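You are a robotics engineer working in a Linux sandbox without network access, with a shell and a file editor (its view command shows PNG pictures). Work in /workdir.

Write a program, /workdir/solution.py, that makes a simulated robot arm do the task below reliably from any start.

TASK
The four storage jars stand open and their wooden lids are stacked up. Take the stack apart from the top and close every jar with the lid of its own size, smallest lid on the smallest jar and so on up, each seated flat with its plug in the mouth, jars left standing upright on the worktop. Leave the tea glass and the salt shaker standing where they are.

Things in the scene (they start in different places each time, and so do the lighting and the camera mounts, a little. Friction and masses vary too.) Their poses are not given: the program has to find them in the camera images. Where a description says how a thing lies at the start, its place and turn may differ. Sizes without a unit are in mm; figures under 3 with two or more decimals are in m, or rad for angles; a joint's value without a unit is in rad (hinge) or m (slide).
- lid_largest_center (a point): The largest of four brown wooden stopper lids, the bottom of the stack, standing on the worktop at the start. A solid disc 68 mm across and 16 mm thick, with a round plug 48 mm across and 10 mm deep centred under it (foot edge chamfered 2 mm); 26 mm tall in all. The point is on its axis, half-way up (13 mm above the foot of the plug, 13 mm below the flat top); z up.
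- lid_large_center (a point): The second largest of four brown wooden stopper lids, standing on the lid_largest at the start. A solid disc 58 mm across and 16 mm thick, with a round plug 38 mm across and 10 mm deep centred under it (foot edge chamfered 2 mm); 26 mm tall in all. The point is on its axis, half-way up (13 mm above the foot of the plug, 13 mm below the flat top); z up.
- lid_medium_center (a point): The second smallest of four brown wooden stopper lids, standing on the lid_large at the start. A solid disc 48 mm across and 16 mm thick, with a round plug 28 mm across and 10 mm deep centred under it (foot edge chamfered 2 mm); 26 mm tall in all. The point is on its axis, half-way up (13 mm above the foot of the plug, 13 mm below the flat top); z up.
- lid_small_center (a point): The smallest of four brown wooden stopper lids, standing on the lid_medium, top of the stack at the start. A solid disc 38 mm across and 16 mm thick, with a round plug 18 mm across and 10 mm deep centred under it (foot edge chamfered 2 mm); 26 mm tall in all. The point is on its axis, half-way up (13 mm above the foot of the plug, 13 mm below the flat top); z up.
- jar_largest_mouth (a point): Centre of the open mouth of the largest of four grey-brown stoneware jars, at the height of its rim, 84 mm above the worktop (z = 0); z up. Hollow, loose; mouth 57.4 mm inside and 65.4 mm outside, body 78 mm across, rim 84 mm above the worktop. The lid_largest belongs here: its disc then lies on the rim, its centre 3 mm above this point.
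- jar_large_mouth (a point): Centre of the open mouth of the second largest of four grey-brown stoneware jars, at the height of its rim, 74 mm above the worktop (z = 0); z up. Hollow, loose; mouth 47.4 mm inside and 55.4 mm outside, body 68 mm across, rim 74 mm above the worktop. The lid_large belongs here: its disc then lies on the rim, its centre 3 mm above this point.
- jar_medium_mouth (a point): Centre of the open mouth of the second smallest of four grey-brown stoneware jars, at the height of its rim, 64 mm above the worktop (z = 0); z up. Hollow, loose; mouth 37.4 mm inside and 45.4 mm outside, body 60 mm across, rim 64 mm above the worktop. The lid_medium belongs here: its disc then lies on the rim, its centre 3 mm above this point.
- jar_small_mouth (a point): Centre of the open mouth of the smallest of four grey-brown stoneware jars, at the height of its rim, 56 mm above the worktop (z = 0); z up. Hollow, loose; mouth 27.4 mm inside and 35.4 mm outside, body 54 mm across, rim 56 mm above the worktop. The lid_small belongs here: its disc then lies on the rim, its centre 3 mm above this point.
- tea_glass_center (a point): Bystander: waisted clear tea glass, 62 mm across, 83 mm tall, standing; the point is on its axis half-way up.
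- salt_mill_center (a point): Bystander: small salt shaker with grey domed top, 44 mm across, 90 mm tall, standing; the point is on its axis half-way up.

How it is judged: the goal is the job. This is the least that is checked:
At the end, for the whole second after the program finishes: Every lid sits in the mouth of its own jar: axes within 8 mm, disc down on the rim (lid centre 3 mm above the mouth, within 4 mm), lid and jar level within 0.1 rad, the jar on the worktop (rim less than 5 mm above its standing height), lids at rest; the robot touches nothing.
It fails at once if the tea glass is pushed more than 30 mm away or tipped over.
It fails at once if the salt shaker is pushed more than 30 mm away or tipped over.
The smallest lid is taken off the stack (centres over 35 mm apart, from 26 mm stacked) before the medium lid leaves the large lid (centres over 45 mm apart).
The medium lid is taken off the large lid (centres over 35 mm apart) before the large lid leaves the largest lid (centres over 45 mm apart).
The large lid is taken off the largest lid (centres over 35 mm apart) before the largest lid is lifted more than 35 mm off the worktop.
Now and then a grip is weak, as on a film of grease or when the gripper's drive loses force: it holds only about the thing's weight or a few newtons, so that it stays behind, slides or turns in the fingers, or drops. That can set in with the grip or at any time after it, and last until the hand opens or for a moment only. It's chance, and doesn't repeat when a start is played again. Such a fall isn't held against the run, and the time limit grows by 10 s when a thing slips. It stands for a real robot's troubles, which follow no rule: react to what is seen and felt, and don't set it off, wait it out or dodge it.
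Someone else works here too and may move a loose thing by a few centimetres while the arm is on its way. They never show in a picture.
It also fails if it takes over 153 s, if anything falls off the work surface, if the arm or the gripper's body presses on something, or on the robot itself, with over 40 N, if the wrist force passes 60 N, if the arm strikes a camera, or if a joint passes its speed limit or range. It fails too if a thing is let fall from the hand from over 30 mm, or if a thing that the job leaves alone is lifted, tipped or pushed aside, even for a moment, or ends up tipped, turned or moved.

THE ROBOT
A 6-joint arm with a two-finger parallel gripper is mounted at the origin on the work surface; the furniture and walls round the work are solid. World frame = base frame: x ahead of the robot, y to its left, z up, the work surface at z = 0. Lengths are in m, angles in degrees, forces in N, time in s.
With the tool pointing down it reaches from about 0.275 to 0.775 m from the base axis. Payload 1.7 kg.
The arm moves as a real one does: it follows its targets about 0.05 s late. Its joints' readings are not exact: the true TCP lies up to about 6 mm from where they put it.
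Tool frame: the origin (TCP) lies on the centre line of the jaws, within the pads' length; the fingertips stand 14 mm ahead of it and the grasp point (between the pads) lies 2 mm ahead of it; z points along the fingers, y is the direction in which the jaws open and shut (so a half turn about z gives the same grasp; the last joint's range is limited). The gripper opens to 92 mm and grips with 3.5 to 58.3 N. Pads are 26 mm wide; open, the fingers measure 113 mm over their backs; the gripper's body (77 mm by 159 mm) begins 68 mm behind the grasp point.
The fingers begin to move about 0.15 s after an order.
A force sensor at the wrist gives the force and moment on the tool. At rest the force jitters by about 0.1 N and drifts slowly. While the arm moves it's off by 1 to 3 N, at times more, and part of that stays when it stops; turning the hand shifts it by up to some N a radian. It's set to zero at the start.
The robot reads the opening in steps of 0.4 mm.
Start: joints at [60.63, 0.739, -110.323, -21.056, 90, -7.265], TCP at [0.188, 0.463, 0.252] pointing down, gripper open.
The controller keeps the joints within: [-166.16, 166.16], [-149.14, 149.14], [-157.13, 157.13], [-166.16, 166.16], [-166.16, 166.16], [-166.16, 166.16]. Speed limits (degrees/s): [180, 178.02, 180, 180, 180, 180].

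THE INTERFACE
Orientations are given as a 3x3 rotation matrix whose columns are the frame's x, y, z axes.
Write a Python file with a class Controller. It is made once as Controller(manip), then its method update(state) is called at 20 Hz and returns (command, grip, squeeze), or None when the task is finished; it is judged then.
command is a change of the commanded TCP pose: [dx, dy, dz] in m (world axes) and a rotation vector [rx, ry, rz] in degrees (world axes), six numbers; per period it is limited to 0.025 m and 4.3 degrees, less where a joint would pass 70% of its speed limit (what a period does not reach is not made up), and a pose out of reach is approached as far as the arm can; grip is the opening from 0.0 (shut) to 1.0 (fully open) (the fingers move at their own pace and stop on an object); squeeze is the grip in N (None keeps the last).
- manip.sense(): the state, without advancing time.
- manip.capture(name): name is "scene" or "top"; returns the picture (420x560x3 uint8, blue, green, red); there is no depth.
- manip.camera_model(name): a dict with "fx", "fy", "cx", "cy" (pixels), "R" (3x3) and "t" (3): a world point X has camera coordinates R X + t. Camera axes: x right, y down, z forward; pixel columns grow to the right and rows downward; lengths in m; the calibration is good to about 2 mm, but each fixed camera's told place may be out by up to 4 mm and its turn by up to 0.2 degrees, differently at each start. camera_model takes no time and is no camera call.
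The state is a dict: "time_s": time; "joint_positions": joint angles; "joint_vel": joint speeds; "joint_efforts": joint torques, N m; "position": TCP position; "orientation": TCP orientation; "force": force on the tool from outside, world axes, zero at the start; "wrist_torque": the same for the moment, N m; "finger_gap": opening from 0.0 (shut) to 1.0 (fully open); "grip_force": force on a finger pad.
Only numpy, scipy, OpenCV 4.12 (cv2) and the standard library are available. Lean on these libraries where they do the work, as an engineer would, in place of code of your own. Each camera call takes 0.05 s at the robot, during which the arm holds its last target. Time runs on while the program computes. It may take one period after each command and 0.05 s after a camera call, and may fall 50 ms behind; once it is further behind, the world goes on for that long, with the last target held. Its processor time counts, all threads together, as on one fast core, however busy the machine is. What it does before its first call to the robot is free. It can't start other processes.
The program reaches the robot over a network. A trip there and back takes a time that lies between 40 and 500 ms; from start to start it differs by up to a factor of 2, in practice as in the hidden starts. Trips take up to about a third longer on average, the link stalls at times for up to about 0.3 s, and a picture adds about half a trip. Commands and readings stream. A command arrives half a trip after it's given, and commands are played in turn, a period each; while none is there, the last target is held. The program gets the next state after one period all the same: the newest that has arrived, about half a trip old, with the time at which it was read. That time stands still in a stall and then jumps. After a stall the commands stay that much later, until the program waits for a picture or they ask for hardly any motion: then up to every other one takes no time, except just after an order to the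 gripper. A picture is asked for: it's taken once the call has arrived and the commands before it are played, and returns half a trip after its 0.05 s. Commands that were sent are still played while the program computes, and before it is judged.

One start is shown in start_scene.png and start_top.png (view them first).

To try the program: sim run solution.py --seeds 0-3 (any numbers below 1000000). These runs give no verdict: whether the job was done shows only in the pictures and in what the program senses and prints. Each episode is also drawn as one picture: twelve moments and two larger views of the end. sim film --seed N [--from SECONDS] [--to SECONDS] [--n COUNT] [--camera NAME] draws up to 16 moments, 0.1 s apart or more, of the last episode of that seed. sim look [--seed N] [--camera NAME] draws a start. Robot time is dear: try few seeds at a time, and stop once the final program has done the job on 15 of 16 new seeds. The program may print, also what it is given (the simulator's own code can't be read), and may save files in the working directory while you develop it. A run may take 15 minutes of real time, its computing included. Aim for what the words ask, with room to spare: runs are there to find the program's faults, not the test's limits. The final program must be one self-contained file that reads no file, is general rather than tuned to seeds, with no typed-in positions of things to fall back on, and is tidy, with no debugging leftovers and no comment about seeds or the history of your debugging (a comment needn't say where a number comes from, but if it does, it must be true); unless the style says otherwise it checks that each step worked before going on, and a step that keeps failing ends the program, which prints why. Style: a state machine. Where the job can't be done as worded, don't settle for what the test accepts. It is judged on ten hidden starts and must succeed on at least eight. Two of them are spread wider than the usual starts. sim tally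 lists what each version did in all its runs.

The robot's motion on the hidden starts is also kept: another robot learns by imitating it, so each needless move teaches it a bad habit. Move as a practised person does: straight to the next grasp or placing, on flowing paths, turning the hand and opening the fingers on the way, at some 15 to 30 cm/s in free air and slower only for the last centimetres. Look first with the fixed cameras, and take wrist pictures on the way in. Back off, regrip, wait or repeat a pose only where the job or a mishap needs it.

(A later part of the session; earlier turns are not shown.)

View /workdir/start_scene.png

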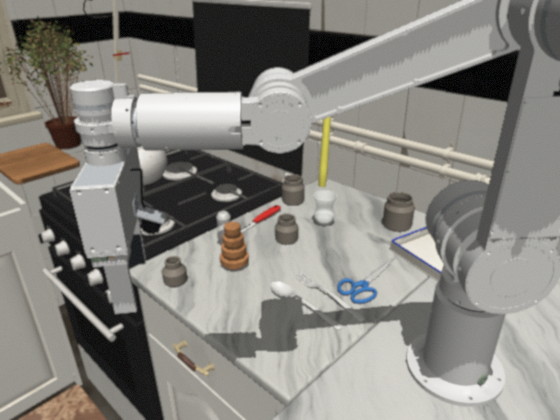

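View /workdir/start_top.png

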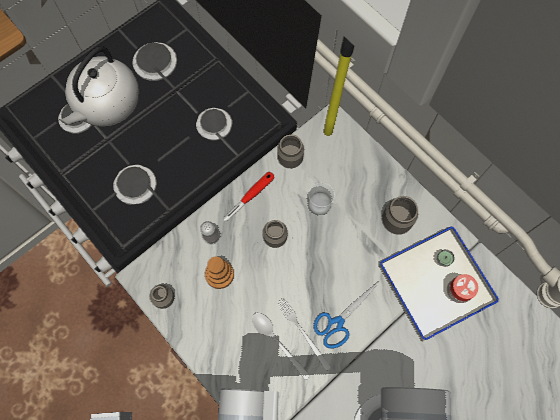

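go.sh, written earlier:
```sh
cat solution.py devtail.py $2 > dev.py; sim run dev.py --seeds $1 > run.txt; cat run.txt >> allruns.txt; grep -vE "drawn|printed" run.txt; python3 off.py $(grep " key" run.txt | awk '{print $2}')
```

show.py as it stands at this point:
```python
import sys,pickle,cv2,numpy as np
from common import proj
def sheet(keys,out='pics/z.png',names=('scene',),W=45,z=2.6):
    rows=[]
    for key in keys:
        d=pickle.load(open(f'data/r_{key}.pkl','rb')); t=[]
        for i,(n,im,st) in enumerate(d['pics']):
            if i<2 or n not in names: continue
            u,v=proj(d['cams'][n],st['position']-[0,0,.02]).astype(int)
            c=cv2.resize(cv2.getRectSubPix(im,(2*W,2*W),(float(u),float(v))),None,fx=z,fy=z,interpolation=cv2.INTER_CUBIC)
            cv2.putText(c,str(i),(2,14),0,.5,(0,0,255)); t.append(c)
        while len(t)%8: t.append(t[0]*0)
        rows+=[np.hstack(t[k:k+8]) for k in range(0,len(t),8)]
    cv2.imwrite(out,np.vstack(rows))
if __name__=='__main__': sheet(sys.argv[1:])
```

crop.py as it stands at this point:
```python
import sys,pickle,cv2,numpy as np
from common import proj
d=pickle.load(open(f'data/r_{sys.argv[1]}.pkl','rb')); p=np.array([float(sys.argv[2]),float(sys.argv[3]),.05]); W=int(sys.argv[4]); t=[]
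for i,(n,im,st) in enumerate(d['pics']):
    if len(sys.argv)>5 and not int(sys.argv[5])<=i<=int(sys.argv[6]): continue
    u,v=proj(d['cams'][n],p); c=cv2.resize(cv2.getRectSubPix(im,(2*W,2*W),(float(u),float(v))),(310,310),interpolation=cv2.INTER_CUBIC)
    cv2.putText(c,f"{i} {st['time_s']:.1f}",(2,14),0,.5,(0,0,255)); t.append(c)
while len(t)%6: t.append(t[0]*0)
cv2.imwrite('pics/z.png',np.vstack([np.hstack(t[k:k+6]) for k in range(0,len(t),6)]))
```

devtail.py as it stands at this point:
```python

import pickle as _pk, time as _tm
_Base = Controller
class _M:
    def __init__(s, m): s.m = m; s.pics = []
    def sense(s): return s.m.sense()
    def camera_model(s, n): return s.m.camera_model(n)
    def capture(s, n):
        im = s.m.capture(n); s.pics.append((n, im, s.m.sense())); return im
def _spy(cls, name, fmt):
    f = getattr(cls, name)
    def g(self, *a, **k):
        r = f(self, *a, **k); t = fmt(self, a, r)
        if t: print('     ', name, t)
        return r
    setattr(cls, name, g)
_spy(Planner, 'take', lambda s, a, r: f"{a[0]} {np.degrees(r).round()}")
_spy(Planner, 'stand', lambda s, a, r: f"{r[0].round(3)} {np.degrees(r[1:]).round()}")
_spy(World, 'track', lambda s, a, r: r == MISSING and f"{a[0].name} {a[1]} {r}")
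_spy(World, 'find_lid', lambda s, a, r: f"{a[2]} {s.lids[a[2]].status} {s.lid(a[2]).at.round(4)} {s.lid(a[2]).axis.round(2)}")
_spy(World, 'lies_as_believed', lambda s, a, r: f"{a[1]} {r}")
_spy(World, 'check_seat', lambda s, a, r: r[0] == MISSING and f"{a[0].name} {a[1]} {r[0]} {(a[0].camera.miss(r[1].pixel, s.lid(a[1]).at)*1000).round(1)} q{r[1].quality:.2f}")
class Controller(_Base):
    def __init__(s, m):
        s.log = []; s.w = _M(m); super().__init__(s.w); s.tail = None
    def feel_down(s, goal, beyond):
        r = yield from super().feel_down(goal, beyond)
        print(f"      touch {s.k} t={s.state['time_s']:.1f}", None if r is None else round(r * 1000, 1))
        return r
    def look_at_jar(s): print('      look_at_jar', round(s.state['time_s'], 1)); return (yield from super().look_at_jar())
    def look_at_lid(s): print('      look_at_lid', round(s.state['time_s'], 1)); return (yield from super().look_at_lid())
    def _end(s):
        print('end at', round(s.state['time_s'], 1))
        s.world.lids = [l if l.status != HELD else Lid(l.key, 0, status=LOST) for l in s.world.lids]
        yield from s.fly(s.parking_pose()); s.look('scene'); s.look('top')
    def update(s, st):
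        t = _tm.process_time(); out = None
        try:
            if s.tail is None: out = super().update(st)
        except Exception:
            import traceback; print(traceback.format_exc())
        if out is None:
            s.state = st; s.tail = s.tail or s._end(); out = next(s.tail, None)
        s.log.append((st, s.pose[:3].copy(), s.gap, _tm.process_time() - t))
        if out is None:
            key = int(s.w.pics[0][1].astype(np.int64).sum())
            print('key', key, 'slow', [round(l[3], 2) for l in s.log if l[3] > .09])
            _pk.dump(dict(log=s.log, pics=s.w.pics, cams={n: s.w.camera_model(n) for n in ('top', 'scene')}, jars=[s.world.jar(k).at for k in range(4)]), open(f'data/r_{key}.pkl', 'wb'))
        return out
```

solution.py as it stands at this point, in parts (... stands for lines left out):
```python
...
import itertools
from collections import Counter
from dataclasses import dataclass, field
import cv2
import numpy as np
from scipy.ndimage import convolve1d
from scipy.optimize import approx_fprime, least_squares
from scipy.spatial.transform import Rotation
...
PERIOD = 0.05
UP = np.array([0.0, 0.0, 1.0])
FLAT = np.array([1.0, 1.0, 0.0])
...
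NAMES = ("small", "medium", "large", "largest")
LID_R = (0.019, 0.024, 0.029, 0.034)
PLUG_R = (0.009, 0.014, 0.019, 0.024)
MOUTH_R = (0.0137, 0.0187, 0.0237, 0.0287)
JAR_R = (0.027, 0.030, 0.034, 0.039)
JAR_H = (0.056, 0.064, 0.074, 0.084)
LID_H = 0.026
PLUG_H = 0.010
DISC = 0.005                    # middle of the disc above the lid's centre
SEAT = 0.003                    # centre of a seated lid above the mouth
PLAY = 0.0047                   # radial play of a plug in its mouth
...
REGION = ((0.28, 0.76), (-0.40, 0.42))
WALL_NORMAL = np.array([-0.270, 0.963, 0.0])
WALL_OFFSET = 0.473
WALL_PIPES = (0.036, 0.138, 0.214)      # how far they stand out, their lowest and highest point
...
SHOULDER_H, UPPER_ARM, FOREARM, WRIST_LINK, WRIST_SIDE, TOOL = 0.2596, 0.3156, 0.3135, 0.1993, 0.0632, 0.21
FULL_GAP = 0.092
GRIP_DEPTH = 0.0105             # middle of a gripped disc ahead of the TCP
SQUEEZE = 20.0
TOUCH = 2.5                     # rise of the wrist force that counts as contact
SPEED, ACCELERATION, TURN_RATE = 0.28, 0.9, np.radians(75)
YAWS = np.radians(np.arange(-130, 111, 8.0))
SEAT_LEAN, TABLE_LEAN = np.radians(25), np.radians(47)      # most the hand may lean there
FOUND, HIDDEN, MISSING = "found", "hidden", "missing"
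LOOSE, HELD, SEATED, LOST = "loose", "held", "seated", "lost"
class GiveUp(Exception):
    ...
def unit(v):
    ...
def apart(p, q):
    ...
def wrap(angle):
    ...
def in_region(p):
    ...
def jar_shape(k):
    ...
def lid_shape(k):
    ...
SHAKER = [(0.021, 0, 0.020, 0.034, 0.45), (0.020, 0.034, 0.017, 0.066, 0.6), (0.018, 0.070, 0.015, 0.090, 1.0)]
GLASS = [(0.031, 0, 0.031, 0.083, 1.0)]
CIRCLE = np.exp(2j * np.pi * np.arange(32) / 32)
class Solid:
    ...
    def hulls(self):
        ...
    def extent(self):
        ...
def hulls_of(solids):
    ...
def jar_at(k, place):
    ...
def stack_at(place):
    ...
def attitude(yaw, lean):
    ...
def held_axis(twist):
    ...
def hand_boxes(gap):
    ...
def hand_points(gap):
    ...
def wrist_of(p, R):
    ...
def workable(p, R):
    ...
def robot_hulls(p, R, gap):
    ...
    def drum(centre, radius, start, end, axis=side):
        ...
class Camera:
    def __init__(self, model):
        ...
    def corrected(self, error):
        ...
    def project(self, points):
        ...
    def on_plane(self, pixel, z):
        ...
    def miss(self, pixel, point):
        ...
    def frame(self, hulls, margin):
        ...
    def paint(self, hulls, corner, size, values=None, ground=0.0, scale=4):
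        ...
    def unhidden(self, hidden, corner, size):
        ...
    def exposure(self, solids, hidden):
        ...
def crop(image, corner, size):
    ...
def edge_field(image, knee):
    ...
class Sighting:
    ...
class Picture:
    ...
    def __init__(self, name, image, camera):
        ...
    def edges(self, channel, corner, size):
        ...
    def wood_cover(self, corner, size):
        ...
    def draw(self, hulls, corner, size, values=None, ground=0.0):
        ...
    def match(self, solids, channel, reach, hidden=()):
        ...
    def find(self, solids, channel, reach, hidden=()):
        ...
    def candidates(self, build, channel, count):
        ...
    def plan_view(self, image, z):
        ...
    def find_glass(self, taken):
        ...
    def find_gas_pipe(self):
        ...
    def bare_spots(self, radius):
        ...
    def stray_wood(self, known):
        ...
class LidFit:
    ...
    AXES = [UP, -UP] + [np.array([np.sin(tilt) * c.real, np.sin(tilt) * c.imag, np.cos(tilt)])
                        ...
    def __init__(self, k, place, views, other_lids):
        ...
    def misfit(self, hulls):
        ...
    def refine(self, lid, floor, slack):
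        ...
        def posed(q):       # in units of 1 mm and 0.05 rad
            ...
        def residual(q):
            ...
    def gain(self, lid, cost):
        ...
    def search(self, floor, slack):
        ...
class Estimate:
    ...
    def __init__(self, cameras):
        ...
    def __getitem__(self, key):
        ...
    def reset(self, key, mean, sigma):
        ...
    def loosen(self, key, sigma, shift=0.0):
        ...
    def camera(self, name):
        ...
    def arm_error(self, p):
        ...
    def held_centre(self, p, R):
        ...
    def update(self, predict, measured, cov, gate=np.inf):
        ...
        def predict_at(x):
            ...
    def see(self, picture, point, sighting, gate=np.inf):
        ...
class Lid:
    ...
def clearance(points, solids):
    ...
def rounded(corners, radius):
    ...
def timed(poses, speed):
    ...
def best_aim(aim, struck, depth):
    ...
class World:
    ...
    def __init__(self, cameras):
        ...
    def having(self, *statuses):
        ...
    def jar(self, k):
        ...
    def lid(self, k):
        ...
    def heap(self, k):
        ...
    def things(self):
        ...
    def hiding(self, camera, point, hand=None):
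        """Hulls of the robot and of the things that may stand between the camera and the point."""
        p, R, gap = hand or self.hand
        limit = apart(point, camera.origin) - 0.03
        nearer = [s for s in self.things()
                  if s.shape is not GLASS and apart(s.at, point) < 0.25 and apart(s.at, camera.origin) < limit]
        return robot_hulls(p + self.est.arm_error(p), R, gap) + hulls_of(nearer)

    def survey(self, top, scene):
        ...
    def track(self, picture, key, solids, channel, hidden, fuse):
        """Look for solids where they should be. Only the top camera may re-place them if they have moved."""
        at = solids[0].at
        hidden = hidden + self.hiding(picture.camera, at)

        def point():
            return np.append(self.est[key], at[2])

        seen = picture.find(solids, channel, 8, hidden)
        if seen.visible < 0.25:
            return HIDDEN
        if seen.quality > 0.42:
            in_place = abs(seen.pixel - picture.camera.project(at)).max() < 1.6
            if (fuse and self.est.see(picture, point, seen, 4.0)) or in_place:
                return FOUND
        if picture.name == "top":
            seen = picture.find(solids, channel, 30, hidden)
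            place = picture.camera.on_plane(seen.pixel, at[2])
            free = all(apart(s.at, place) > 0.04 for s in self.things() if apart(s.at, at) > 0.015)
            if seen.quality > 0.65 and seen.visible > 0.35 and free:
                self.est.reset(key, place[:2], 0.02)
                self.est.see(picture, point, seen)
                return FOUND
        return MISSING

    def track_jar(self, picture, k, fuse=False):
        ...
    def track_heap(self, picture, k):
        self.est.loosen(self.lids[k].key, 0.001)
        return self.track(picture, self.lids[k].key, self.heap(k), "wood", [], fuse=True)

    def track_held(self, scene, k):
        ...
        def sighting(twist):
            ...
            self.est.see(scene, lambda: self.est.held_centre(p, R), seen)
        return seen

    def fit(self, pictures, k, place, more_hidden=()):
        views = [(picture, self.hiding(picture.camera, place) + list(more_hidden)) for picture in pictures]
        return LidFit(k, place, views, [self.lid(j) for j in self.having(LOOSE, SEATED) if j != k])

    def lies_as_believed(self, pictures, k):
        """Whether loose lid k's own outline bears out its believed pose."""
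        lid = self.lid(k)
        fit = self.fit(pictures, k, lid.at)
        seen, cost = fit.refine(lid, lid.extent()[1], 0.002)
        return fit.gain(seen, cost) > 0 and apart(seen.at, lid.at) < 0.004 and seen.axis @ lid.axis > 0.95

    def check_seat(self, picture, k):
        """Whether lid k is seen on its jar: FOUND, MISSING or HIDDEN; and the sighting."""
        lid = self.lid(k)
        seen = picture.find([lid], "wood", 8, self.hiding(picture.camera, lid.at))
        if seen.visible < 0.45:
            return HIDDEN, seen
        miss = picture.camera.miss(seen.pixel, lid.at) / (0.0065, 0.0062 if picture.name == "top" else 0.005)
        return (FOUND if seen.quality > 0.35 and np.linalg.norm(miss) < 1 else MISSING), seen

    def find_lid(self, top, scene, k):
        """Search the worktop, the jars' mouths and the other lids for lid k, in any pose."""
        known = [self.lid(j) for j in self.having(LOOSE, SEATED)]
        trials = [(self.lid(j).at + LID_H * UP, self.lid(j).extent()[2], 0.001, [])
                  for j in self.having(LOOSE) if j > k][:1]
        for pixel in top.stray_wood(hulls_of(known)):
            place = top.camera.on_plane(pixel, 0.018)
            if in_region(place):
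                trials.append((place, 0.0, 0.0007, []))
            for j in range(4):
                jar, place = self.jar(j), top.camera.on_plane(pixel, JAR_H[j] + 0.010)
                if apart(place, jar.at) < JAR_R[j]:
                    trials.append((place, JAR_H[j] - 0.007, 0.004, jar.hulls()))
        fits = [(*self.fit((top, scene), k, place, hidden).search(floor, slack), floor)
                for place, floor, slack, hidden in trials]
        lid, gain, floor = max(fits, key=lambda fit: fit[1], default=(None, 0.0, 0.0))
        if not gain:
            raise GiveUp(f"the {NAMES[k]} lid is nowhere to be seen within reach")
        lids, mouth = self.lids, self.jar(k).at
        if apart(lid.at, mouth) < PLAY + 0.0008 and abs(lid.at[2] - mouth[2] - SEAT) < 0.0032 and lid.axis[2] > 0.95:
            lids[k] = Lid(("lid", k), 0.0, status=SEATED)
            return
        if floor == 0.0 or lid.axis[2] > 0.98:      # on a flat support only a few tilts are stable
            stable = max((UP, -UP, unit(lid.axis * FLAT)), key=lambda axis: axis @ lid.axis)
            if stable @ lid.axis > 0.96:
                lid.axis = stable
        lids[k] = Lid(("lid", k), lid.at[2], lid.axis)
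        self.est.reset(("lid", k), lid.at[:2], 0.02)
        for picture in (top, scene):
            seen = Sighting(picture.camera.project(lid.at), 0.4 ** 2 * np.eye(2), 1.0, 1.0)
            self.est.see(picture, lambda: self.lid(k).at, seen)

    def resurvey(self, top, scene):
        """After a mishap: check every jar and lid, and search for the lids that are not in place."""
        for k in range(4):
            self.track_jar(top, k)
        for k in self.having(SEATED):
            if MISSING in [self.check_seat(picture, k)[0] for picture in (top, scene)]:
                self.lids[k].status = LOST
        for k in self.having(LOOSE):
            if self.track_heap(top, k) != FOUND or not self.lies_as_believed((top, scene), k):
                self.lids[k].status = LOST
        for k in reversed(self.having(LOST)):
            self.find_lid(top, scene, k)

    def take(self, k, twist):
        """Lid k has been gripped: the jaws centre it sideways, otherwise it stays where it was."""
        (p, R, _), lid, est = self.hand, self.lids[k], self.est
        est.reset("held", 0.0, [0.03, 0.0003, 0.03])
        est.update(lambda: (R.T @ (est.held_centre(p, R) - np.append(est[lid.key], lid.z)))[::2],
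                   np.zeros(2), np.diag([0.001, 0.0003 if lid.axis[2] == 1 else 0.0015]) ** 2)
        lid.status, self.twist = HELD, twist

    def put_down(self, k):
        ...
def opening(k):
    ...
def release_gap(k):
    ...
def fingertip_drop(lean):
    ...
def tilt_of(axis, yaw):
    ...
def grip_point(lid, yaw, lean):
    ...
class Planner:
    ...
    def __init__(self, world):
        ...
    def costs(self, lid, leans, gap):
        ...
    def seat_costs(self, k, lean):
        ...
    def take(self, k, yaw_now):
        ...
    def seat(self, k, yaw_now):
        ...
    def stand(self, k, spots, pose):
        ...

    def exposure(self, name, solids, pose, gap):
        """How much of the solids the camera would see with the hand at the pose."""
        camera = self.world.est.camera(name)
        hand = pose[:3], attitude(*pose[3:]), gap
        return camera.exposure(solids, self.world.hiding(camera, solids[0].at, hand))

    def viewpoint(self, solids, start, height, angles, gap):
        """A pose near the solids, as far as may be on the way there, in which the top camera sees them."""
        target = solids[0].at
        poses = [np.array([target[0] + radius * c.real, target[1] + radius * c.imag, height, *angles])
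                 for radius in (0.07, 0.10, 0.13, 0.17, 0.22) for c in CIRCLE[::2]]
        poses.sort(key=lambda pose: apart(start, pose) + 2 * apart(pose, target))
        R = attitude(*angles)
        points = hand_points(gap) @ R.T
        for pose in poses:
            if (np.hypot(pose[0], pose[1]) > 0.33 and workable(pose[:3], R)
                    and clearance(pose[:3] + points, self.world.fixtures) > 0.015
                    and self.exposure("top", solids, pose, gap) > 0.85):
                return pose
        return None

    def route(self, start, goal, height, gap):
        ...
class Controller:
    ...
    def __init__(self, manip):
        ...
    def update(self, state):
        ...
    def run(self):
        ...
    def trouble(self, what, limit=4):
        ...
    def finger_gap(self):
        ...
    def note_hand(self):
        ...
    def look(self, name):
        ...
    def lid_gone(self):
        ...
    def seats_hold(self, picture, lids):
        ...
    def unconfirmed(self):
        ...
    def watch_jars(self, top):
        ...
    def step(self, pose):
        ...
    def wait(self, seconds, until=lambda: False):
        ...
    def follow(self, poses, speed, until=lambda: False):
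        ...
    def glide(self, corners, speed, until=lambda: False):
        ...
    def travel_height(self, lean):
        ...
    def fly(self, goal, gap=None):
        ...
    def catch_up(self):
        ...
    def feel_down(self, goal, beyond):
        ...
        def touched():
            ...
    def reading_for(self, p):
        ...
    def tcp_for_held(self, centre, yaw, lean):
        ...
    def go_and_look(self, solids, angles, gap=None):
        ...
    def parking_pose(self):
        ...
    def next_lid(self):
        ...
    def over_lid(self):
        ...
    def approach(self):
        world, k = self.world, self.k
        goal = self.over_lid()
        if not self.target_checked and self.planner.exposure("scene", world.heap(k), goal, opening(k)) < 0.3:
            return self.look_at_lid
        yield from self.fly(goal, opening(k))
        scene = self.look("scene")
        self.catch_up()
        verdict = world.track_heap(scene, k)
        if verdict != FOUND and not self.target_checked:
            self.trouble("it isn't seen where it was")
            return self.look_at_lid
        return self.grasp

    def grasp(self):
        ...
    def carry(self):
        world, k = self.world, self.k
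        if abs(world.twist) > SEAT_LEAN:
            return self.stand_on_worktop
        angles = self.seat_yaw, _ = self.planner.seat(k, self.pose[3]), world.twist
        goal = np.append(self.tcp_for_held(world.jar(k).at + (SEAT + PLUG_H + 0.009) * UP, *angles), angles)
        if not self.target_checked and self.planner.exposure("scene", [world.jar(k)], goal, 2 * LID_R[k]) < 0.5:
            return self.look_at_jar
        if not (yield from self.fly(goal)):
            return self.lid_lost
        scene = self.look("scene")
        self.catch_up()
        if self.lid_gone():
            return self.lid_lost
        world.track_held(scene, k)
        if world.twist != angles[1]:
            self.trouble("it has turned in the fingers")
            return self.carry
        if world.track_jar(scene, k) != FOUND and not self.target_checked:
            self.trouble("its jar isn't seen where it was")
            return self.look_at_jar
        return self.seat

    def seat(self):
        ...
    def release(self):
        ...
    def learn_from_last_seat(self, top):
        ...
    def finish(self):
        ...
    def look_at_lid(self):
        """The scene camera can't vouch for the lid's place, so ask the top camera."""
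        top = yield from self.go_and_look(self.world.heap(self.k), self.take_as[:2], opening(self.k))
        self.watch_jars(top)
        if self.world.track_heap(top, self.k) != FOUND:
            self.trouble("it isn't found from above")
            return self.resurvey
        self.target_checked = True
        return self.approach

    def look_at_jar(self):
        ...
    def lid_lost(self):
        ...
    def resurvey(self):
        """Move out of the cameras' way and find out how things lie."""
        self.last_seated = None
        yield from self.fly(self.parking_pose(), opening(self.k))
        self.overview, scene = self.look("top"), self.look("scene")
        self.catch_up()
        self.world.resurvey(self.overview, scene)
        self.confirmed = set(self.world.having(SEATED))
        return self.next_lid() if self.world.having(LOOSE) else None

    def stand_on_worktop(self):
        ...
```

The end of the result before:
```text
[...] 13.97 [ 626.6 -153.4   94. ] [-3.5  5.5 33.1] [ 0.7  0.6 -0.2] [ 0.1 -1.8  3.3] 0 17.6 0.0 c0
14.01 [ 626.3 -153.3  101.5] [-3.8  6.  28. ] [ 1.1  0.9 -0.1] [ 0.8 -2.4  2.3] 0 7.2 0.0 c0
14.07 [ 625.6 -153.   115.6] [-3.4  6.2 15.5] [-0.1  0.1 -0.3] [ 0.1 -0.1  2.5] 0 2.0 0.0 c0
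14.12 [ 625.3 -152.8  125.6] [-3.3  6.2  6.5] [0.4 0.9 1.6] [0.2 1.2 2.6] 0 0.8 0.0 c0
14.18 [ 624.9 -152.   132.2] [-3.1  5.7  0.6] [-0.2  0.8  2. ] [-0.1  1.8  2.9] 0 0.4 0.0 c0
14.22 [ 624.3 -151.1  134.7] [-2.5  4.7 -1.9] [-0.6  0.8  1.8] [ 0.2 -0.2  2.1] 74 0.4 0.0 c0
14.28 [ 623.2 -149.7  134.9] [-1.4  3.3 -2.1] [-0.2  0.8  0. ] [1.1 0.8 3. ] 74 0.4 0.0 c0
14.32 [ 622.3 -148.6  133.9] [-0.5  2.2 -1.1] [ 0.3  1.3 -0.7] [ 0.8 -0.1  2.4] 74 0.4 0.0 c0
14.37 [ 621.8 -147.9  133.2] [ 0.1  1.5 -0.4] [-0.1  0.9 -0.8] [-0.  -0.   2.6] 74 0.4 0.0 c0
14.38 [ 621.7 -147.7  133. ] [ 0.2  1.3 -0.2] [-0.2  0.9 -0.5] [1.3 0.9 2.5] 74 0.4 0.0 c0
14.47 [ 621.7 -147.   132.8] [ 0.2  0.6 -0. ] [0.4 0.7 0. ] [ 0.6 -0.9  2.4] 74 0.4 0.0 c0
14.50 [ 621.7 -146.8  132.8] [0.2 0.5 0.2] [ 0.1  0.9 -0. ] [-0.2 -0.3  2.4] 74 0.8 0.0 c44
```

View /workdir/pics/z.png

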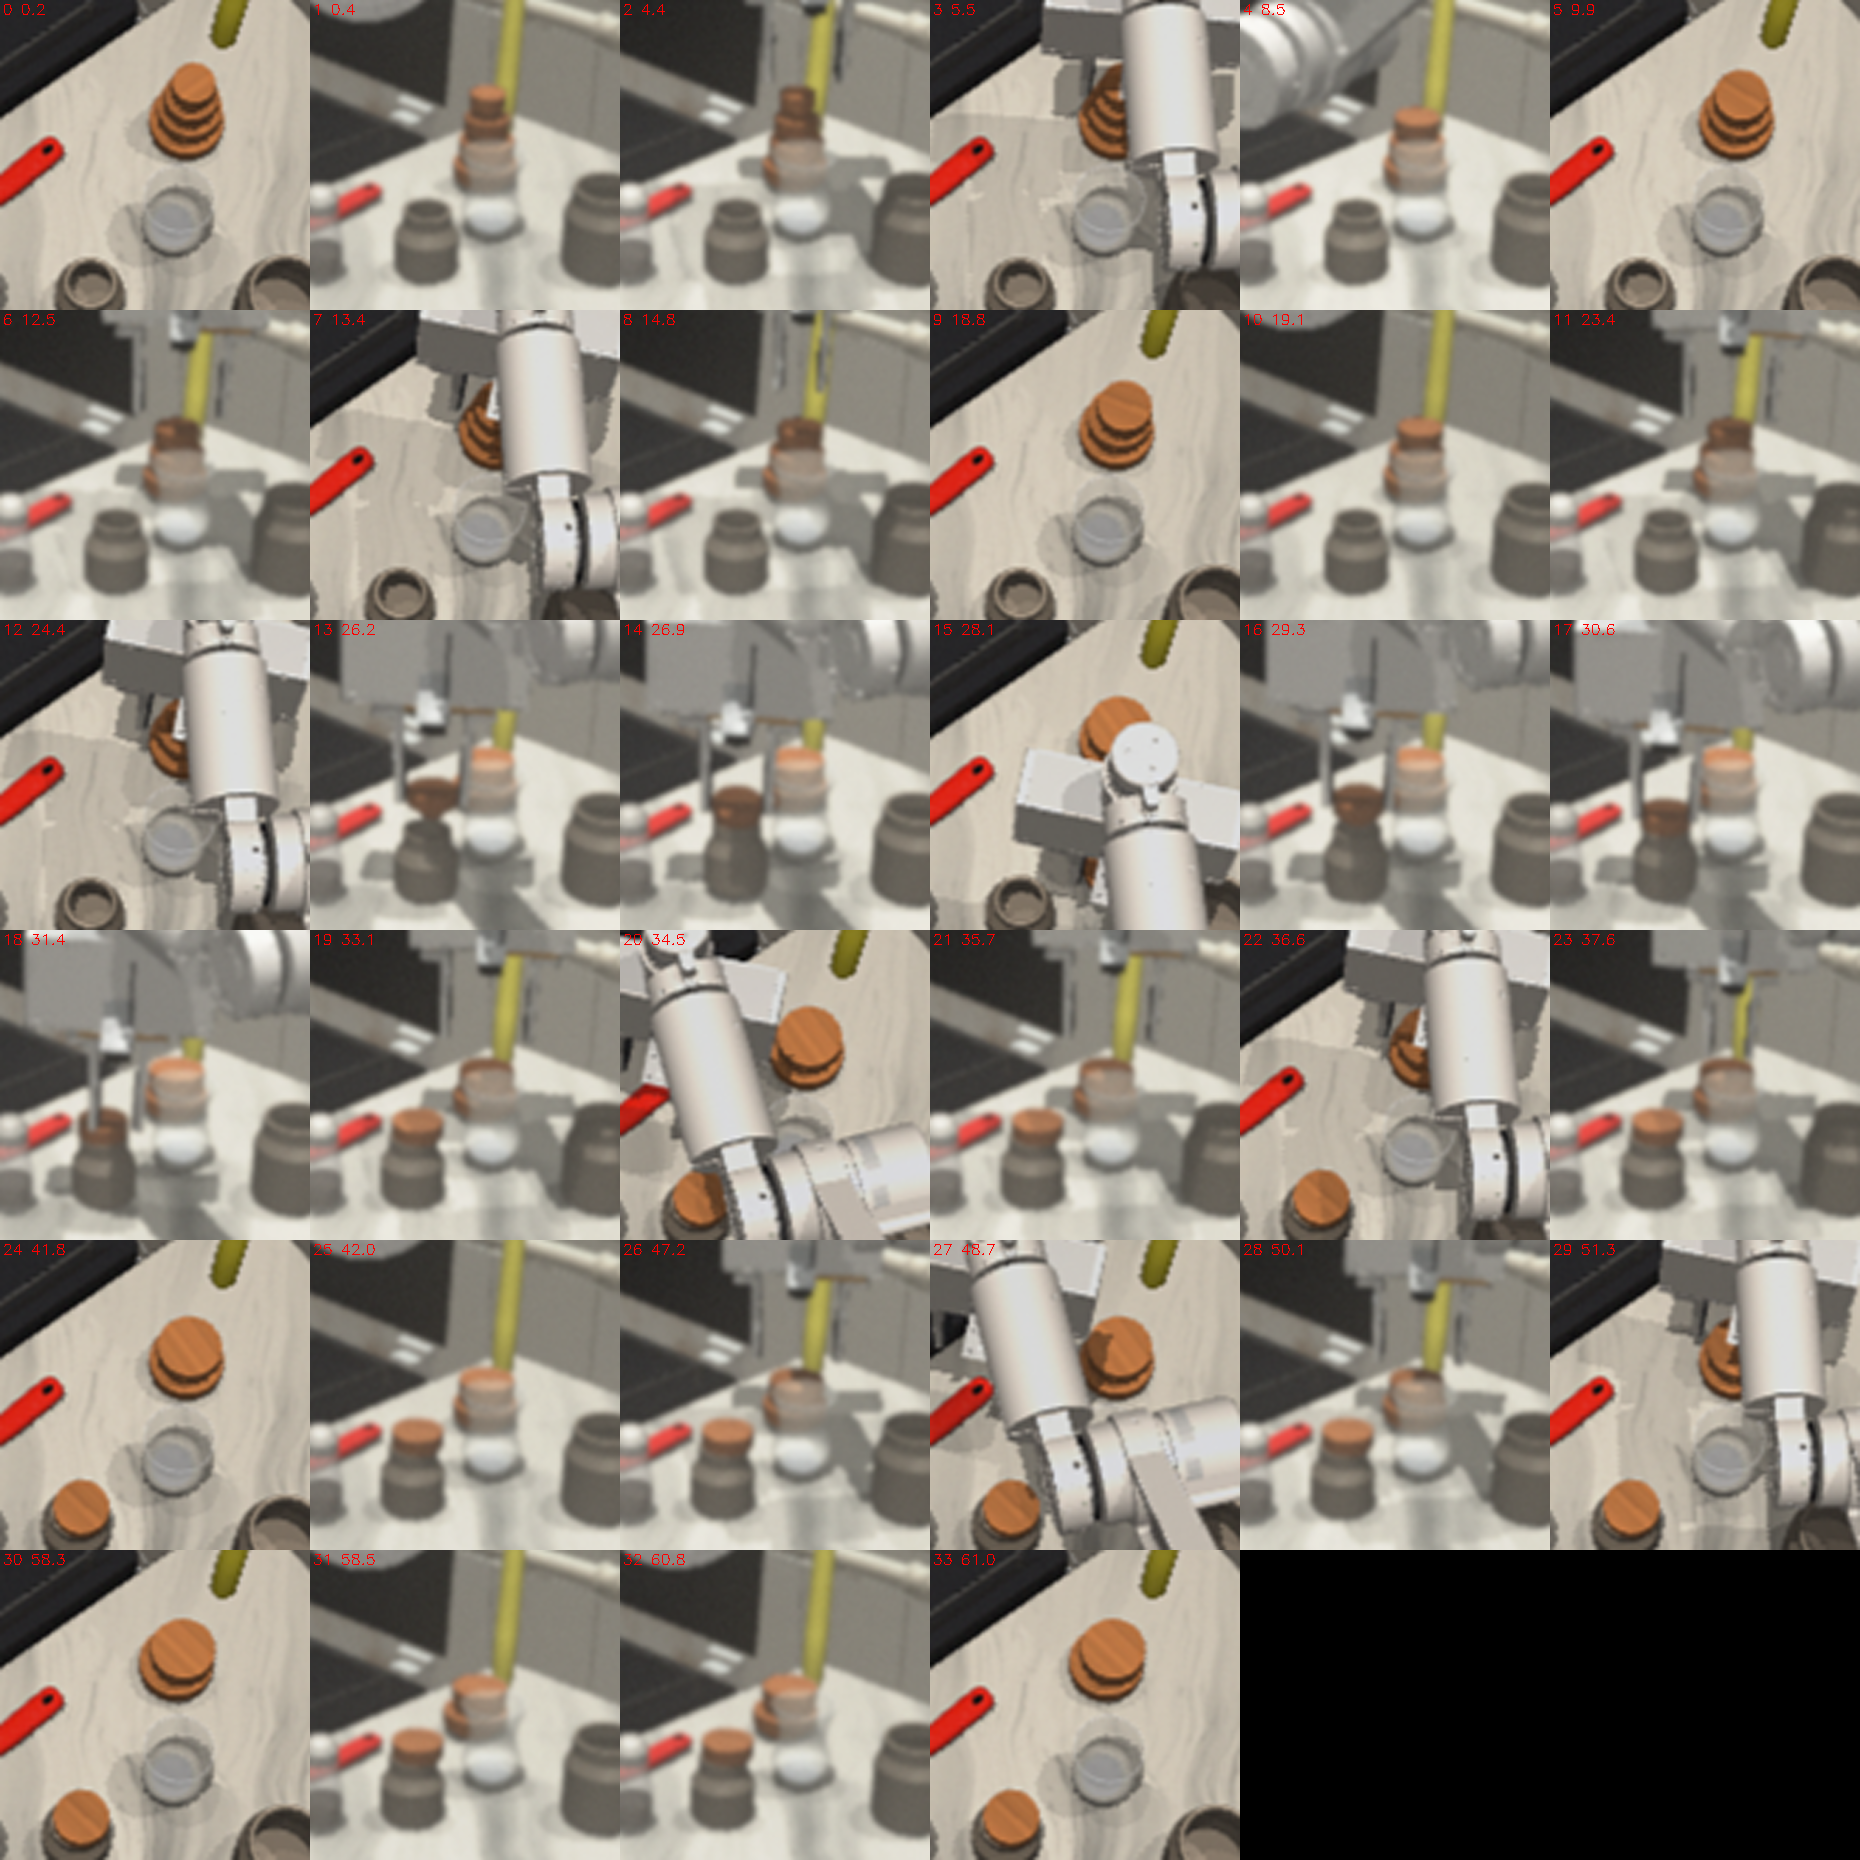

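```bash
cd /workdir; cat > replay.py <<'E'
import pickle,sys,numpy as np,io,contextlib
import solution as S
class M:
    def __init__(s,d): s.d=d; s.i=0; s.st=d['log'][0][0]
    def sense(s): return s.st
    def camera_model(s,n): return s.d['cams'][n]
    def capture(s,n):
        nm,im,st=s.d['pics'][s.i]; 
        if nm!=n or abs(st['time_s']-s.st['time_s'])>1.2: raise EOFError
        s.i+=1; s.st=st; return im
def replay(key):
    d=pickle.load(open(f'data/r_{key}.pkl','rb')); m=M(d); c=S.Controller(m); S.KEY=key; S.MAN=m
    try:
        for l in d['log']:
            m.st=l[0]
            if c.update(l[0]) is None: break
    except EOFError: pass
    return c
E
cat > t6.py <<'E'
from replay import *
import re,cv2
rows=[];T=[]
f=S.World.track
def tr(s,pic,key,solids,ch,hid,fuse):
    if pic.name=='scene' and S.MAN.i>2:
        h=hid+s.hiding(pic.camera,solids[0].at); a=pic.find(solids,ch,8,h); e=a.pixel-pic.camera.project(solids[0].at)
        rows.append((S.KEY,S.MAN.i-1,key[0],e[0],e[1],a.quality,a.visible))
        if a.quality<.55 or abs(e).max()>1.3:
            u,v=pic.camera.project(solids[0].at-[0,0,.02]); im=S.MAN.d['pics'][S.MAN.i-1][1]
            c=cv2.resize(cv2.getRectSubPix(im,(80,80),(u,v)),(260,260),interpolation=cv2.INTER_CUBIC); cv2.putText(c,f"{key[0]} {e.round(1)} q{a.quality:.2f} v{a.visible:.2f}",(0,14),0,.5,(0,0,255)); T.append(c)
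    return f(s,pic,key,solids,ch,hid,fuse)
S.World.track=tr
keys=re.findall(r'key (\d+)',open('allruns.txt').read())
for k in keys:
    with contextlib.redirect_stdout(io.StringIO()): replay(k)
for kind in('jar','lid'):
    a=np.array([r[3:] for r in rows if r[2]==kind]); print(kind,len(a),np.percentile(a,[0,5,25,50,75,95,100],axis=0).round(2))
while len(T)%7: T.append(T[0]*0)
cv2.imwrite('pics/z.png',np.vstack([np.hstack(T[k:k+7]) for k in range(0,len(T),7)]))
E
python3 t6.py
```

View /workdir/pics/z.png

```text
jar 68 [[-0.4  -1.7   0.39  0.38]
 [-0.26 -0.68  0.4   0.52]
 [-0.13 -0.41  0.63  0.8 ]
 [ 0.03 -0.19  0.74  0.83]
 [ 0.21 -0.03  0.83  0.87]
 [ 0.6   0.25  0.94  0.91]
 [ 8.    1.55  0.96  0.93]]
lid 67 [[-4.46 -0.54  0.32  0.34]
 [-0.4  -0.35  0.36  0.63]
 [-0.08 -0.16  1.07  0.87]
 [ 0.03  0.01  1.18  1.  ]
 [ 0.12  0.18  1.22  1.  ]
 [ 0.41  1.15  1.3   1.  ]
 [ 0.69  4.16  1.33  1.  ]]
```

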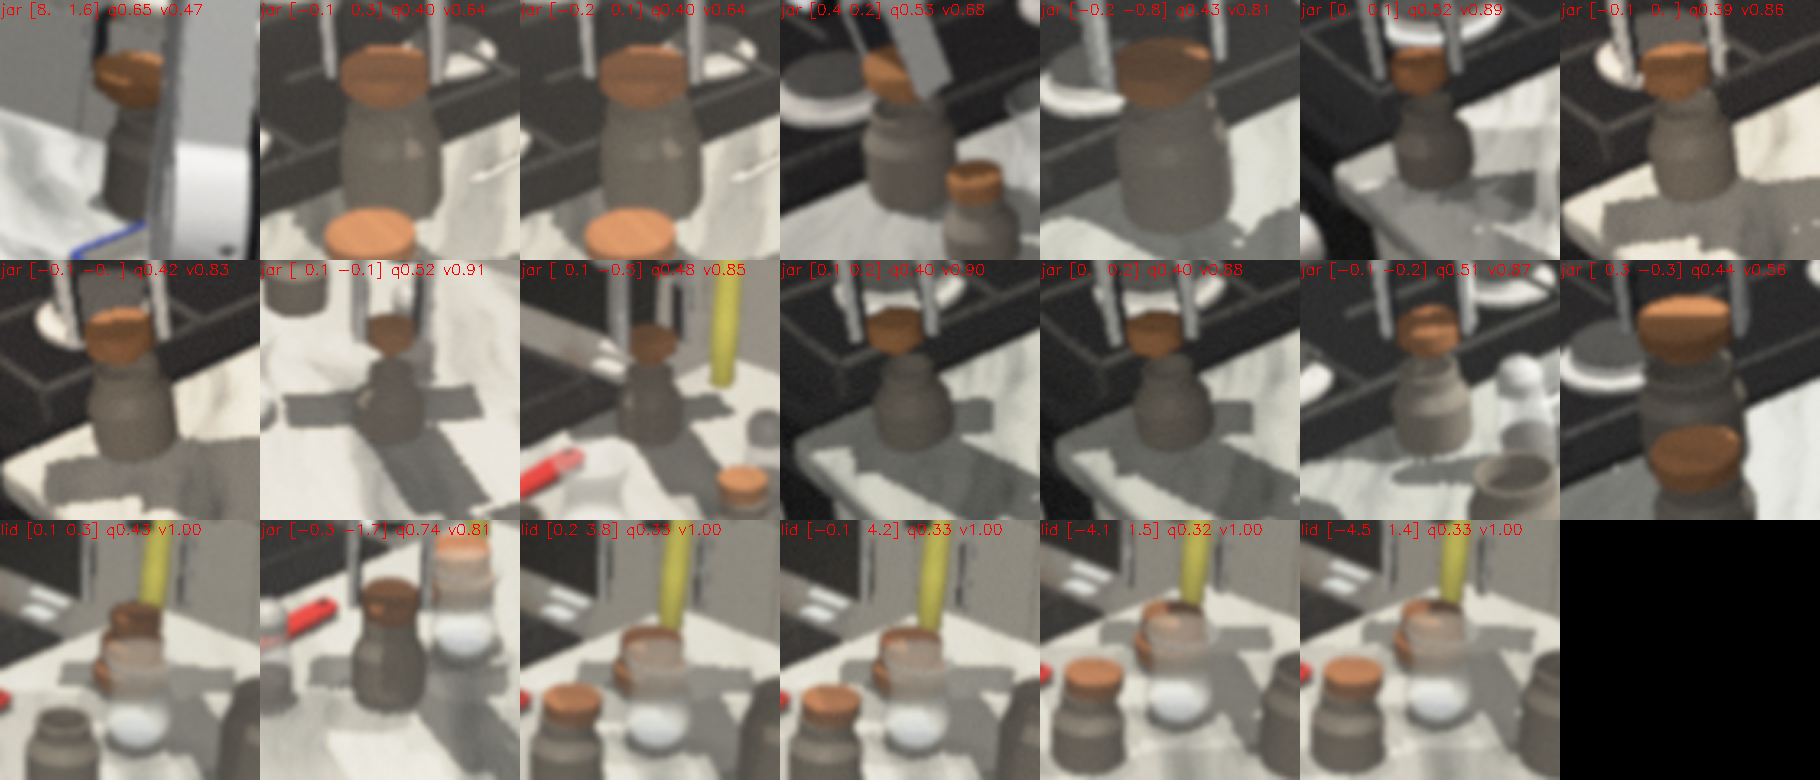

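```bash
cd /workdir; python3 - <<'E'
s=open('solution.py').read()
def rep(a,b):
    global s
    assert s.count(a)==1,(a,s.count(a)); s=s.replace(a,b)
def between(a,b,new):
    global s
    i=s.index(a); j=s.index(b,i); s=s[:i]+new+s[j:]
rep('''        nearer = [s for s in self.things()
                  if s.shape is not GLASS and apart(s.at, point) < 0.25 and apart(s.at, camera.origin) < limit]
''','''        nearer = [s for s in self.things() if apart(s.at, point) < 0.25 and apart(s.at, camera.origin) < limit]
''')
rep('''        if seen.visible < 0.25:
            return HIDDEN
        if seen.quality > 0.42:
            in_place = abs(seen.pixel - picture.camera.project(at)).max() < 1.6
            if (fuse and self.est.see(picture, point, seen, 4.0)) or in_place:
                return FOUND
''','''        if seen.visible < 0.22:
            return HIDDEN
        if fuse and seen.quality > 0.45 and self.est.see(picture, point, seen, 4.0):
            return FOUND
        sharp = picture.name == "top" and seen.quality > 0.7 and seen.visible > 0.7
        if seen.quality > 0.3 and abs(seen.pixel - picture.camera.project(at)).max() < (0.9 if sharp else 1.6):
            return FOUND
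''')
rep('''        self.est.loosen(self.lids[k].key, 0.001)
        return self.track(picture, self.lids[k].key, self.heap(k), "wood", [], fuse=True)
''','''        key = self.lids[k].key
        others = [self.lid(j) for j in self.having(LOOSE) if self.lids[j].key != key]
        self.est.loosen(key, 0.001)
        return self.track(picture, key, self.heap(k), "wood", hulls_of(others), fuse=True)
''')
between("    def lies_as_believed","    def check_seat",'''    def wood_share(self, pictures, k):
        """How much of loose lid k's image shows wood, leaving out the lids under it; None if it is hidden."""
        lid, wood, area = self.lid(k), 0.0, 0.0
        under = hulls_of(self.lid(j) for j in self.having(LOOSE) if j > k)
        for picture in pictures:
            camera = picture.camera
            window = camera.frame(lid.hulls(), 2)
            own = camera.paint(lid.hulls(), *window) * camera.unhidden(under + self.hiding(camera, lid.at), *window)
            wood, area = wood + (own * picture.wood_cover(*window)).sum(), area + own.sum()
        return wood / area if area > 25 else None

    def lies_as_believed(self, pictures, k):
        """Whether loose lid k's own outline bears out its believed pose."""
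        lid = self.lid(k)
        if (self.wood_share(pictures, k) or 0.0) < 0.65:
            return False
        seen, _ = self.fit(pictures, k, lid.at).refine(lid, lid.extent()[1], 0.002)
        return apart(seen.at, lid.at) < 0.005 and seen.axis @ lid.axis > 0.95

''')
between("    def find_lid","        lids, mouth =",'''    def search_for(self, top, scene, k):
        """Try lid k in any pose on the worktop, the jars and the other lids: (gain, k, lid, floor) for each."""
        trials = [(self.lid(j).at + LID_H * UP, self.lid(j).extent()[2], 0.001, [])
                  for j in self.having(LOOSE) if j > k][:1]
        for pixel in top.stray_wood(hulls_of(self.lid(j) for j in self.having(LOOSE, SEATED))):
            place = top.camera.on_plane(pixel, 0.018)
            if in_region(place):
                trials.append((place, 0.0, 0.0007, []))
            for j in range(4):
                jar, place = self.jar(j), top.camera.on_plane(pixel, JAR_H[j] + 0.010)
                if apart(place, jar.at) < JAR_R[j]:
                    trials.append((place, JAR_H[j] - 0.007, 0.004, jar.hulls()))
        for place, floor, slack, hidden in trials:
            lid, gain = self.fit((top, scene), k, place, hidden).search(floor, slack)
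            yield gain, k, lid, floor

    def adopt(self, top, scene, k, lid, floor):
        """Take a fitted pose as that of lid k."""
''')
between("        for k in self.having(LOOSE):\n            if self.track_heap(top, k)","    def take(self, k, twist)",'''        loose = self.having(LOOSE)
        for key in {self.lids[k].key for k in loose}:
            heap = [k for k in loose if self.lids[k].key == key]
            any(self.track_heap(top, k) == FOUND for k in heap)
            gone = [k for k in heap if (self.wood_share((top, scene), k) or 1.0) < 0.65]
            for k in heap:      # a lid that is gone has taken those on it along
                if k <= max(gone, default=-1):
                    self.lids[k].status = LOST
        if self.lids[handled].status == LOOSE and not self.lies_as_believed((top, scene), handled):
            self.lids[handled].status = LOST
        while lost := self.having(LOST):
            fits = [fit for k in lost for fit in self.search_for(top, scene, k) if fit[0] > 0]
            if not fits:
                raise GiveUp(f"the {NAMES[lost[0]]} lid is nowhere to be seen within reach")
            self.adopt(top, scene, *max(fits, key=lambda fit: fit[0])[1:])

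''')
rep("            any(self.track_heap(top, k) == FOUND for k in heap)\n            gone = [k for k in heap if (self.wood_share((top, scene), k) or 1.0) < 0.65]\n",
"""            self.track_heap(top, max(heap, key=lambda k: top.find(self.heap(k), "wood", 20).quality))
            shares = {k: self.wood_share((top, scene), k) for k in heap}
            gone = [k for k, share in shares.items() if share is not None and share < 0.6]
""")
rep("def resurvey(self, top, scene):","def resurvey(self, top, scene, handled):")
rep("self.world.resurvey(self.overview, scene)","self.world.resurvey(self.overview, scene, self.k)")
rep('''        if not self.target_checked and self.planner.exposure("scene", world.heap(k), goal, opening(k)) < 0.3:
''','''        if not self.target_checked and self.planner.out_of_sight(world.heap(k), goal, opening(k)):
''')
rep('''        verdict = world.track_heap(scene, k)
        if verdict != FOUND and not self.target_checked:
''','''        if not (world.track_heap(scene, k) == FOUND or self.target_checked
                or world.track_heap(self.look("top"), k) == FOUND):
''')
rep('''self.planner.exposure("scene", [world.jar(k)], goal, 2 * LID_R[k]) < 0.5:''','''self.planner.out_of_sight([world.jar(k)], goal, 2 * LID_R[k]):''')
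rep('''        if world.track_jar(scene, k) != FOUND and not self.target_checked:
''','''        if not (world.track_jar(scene, k) == FOUND or self.target_checked
                or world.track_jar(self.look("top"), k) == FOUND):
''')
rep('''    def viewpoint(self''','''    def out_of_sight(self, solids, pose, gap):
        return all(self.exposure(name, solids, pose, gap) < 0.3 for name in ("scene", "top"))

    def viewpoint(self''')
rep('''        if self.world.track_heap(top, self.k) != FOUND:''','''        if self.world.track_heap(top, self.k) == MISSING:''')
rep('''        scene = self.look("scene")
        if world.lies_as_believed([scene], k):
''','''        if apart(self.pose, world.lid(k).at) < 0.08 and world.lies_as_believed([self.look("scene")], k):
''')
open('solution.py','w').write(s)
s=open('devtail.py').read()
s=s.replace("""_spy(World, 'find_lid', lambda s, a, r: f"{a[2]}""","""_spy(World, 'wood_share', lambda s, a, r: f"{a[1]} {r}")
_spy(LidFit, 'search', lambda s, a, r: f"{a} {r[0].at.round(3)} {r[0].axis.round(2)} {r[1]:.0f}")
_spy(World, 'adopt', lambda s, a, r: f"{a[2]}""")
open('devtail.py','w').write(s)
E
cat > drop.py <<'E'

_Log = Controller
class Controller(_Log):
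    dropped = 0
    def step(s, pose):
        c, g, f = super().step(pose)
        h = int(s.w.pics[0][1].astype(np.int64).sum())
        if s.dropped < 12 and (s.dropped or (s.world.having(HELD) and s.k == h % 4 and apart(pose, s.est['lid', 3]) > 0.03 + 0.01 * (h // 4 % 6))):
            s.dropped += 1
            if s.dropped == 1: print('      DROP', s.k, pose[:3].round(3))
            if s.dropped < 5: g = (2 * LID_R[s.k] + 0.004) / FULL_GAP
        return c, g, f
E
bash go.sh 22-25 drop.py | grep -v "take . \[.*  0\.   0\.\]"
```

```text
seed 22: ran (53.59 s, 0.96 s of it while the program computed)
  peaks (forces smoothed over 0.04 s; joint_speed as a share of its limit): {'wrist_N': 16.92, 'joint_speed': 0.67}
          touch 0 t=9.6 0.3
          DROP 1 [ 0.602 -0.124  0.136]
    14.8 s, medium lid: it slipped from the fingers
          wood_share 1 0.0002642870240379125
          wood_share 2 0.8121445178985596
          wood_share 3 0.9646714329719543
          search (np.float64(0.051699999999999996), 0.001) [ 0.605 -0.139  0.068] [ 0.42 -0.09  0.9 ] 0
          search (0.0, 0.0007) [0.606 0.008 0.018] [-0.43  0.31  0.85] 476
          search (0.0, 0.0007) [0.518 0.408 0.024] [0.25 0.95 0.19] 0
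          adopt 1 loose [0.6058 0.0083 0.0175] [-0.43  0.31  0.85]
          take 1 [-10.   5. -24.]
          touch 1 t=26.4 6.1
    26.6 s, medium lid: its plug met the rim
          touch 1 t=28.1 4.6
    28.3 s, medium lid: its plug met the rim
          look_at_jar 28.3
          touch 1 t=31.7 4.2
          look_at_lid 32.1
          touch 2 t=39.2 1.2
          look_at_lid 39.5
          touch 3 t=47.0 0.1
    All four jars are closed.
    end at 48.1
    key 83287777 slow [0.78, 0.89, 0.09]
seed 23: ran (70.98 s, 1.35 s of it while the program computed)
  peaks (forces smoothed over 0.04 s; joint_speed as a share of its limit): {'wrist_N': 13.68, 'joint_speed': 0.6}; upsets: ['jar_largest was moved 27 mm at 6.3 s']
          touch 0 t=9.0 -0.2
          touch 1 t=15.8 -0.2
          DROP 2 [ 0.51  -0.131  0.136]
    20.4 s, large lid: it slipped from the fingers
          wood_share 2 0.0
          wood_share 3 0.9301210045814514
          search (np.float64(0.0257), 0.001) [ 0.419 -0.162  0.045] [ 0.38 -0.25  0.89] 0
          search (0.0, 0.0007) [ 0.492 -0.153  0.014] [-0.03  0.03 -1.  ] 644
          search (0.0, 0.0007) [0.582 0.431 0.028] [ 0.54 -0.7   0.47] 0
          search (0.0, 0.0007) [0.512 0.412 0.031] [-0.33 -0.89 -0.32] 0
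          adopt 2 loose [ 0.4925 -0.1529  0.014 ] [-0. -0. -1.]
          take 2 [  46.   47. -133.]
    30.2 s, large lid: it is stood on the worktop for a new grip
          stand [0.408 0.16  0.029] [110. -43.]
          touch 2 t=34.6 -2.1
          wood_share 3 0.9278084635734558
          wood_share 2 0.8943079113960266
          wood_share 2 0.8943079113960266
          lies_as_believed 2 True
          take 2 [110.  47. -43.]
    42.5 s, large lid: it is stood on the worktop for a new grip
          stand [0.552 0.048 0.013] [-18. -43.]
          touch 2 t=46.9 3.0
          wood_share 3 0.9275192022323608
          wood_share 2 0.9159643054008484
          wood_share 2 0.9159643054008484
          lies_as_believed 2 True
          touch 2 t=58.4 -0.7
          touch 3 t=65.6 -0.4
    All four jars are closed.
    end at 66.7
    key 70003458 slow [0.86, 1.35, 0.11, 0.13, 0.12]
seed 24: ran (79.68 s, 1.53 s of it while the program computed)
  peaks (forces smoothed over 0.04 s; joint_speed as a share of its limit): {'wrist_N': 19.63, 'joint_speed': 0.75}; upsets: ['jar_largest was moved 35 mm at 2.1 s']
          track top ('jar', 3) missing
          touch 0 t=7.3 0.2
          DROP 1 [0.511 0.246 0.136]
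    12.4 s, medium lid: it slipped from the fingers
          wood_share 1 0.034963205456733704
          wood_share 2 0.9230960011482239
          wood_share 3 0.9252991080284119
          search (np.float64(0.051699999999999996), 0.001) [0.505 0.332 0.068] [ 0.47 -0.24  0.85] 0
          search (0.0, 0.0007) [0.474 0.075 0.015] [-0.07  0.07 -1.  ] 499
          search (0.0, 0.0007) [0.572 0.415 0.024] [0.26 0.93 0.25] 0
          search (0.0, 0.0007) [0.511 0.411 0.023] [0.26 0.94 0.21] 0
          adopt 1 loose [0.4736 0.0753 0.015 ] [-0. -0. -1.]
          take 1 [ -18.    0. -180.]
    20.6 s, medium lid: it is stood on the worktop for a new grip
          stand [0.312 0.24  0.013] [-34.   0.]
          touch 1 t=24.0 2.8
          wood_share 1 0.8948130011558533
          wood_share 2 0.9258024096488953
          wood_share 3 0.9230526089668274
          wood_share 1 0.8948130011558533
          lies_as_believed 1 True
          take 1 [ -34.   47. -133.]
    31.1 s, medium lid: it is stood on the worktop for a new grip
          stand [0.344 0.304 0.024] [-34. -43.]
          touch 1 t=34.7 2.3
          wood_share 1 0.8795574307441711
          wood_share 2 0.9101068377494812
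          wood_share 3 0.9373968839645386
          wood_share 1 0.8796310424804688
          lies_as_believed 1 True
          take 1 [-34.  47. -43.]
    41.3 s, medium lid: it is stood on the worktop for a new grip
          stand [0.584 0.208 0.013] [-26. -43.]
          touch 1 t=45.2 0.7
          wood_share 1 0.9076046943664551
          wood_share 2 0.912655770778656
          wood_share 3 0.940748929977417
          wood_share 1 0.9076046943664551
          lies_as_believed 1 True
          touch 1 t=57.8 -0.1
          take 2 [-58.   8.   8.]
          touch 2 t=66.6 -0.6
          touch 3 t=74.2 0.3
    All four jars are closed.
    end at 75.3
    key 73474313 slow [0.87, 1.08, 0.1, 0.18, 0.1, 0.17, 0.1]
seed 25: ran (44.75 s, 1.01 s of it while the program computed)
  peaks (forces smoothed over 0.04 s; joint_speed as a share of its limit): {'wrist_N': 15.89, 'joint_speed': 0.34}
          touch 0 t=8.6 -0.3
          touch 1 t=15.3 -0.0
          touch 2 t=21.8 -0.1
          take 3 [-2.  0.  0.]
          DROP 3 [ 0.49  -0.12   0.136]
    26.9 s, largest lid: it slipped from the fingers
          track top ('lid', 3) missing
          wood_share 3 0.0
          search (0.0, 0.0007) [ 0.494 -0.068  0.013] [-0. -0.  1.] 916
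          search (0.0, 0.0007) [0.584 0.432 0.037] [-0.39  0.79 -0.48] 0
          search (0.0, 0.0007) [0.505 0.414 0.033] [0.31 0.89 0.32] 0
          adopt 3 loose [ 0.4936 -0.0684  0.0128] [0. 0. 1.]
          touch 3 t=39.4 -0.9
    All four jars are closed.
    end at 40.4
    key 83165087 slow [0.81, 0.98]
4 run
83287777 depth,left: (+1.8,+0.0)q1.1 (-1.4,-2.4)q1.1 (+1.0,+0.4)q1.1 (+0.9,-0.6)q1.1
70003458 depth,left: (+0.8,+1.0)q1.1 (+1.8,+0.7)q1.1 (+0.5,-0.7)q1.2 (-0.3,-0.3)q1.2
73474313 depth,left: (-0.5,+2.8)q1.0 (-3.3,-1.2)q1.1 (-5.2,-1.7)q1.1 (-2.7,+0.3)q1.1
83165087 depth,left: (-0.8,+0.2)q1.1 (-1.0,+0.9)q1.1 (+0.6,-1.9)q1.1 (-1.7,+0.7)q1.1
```

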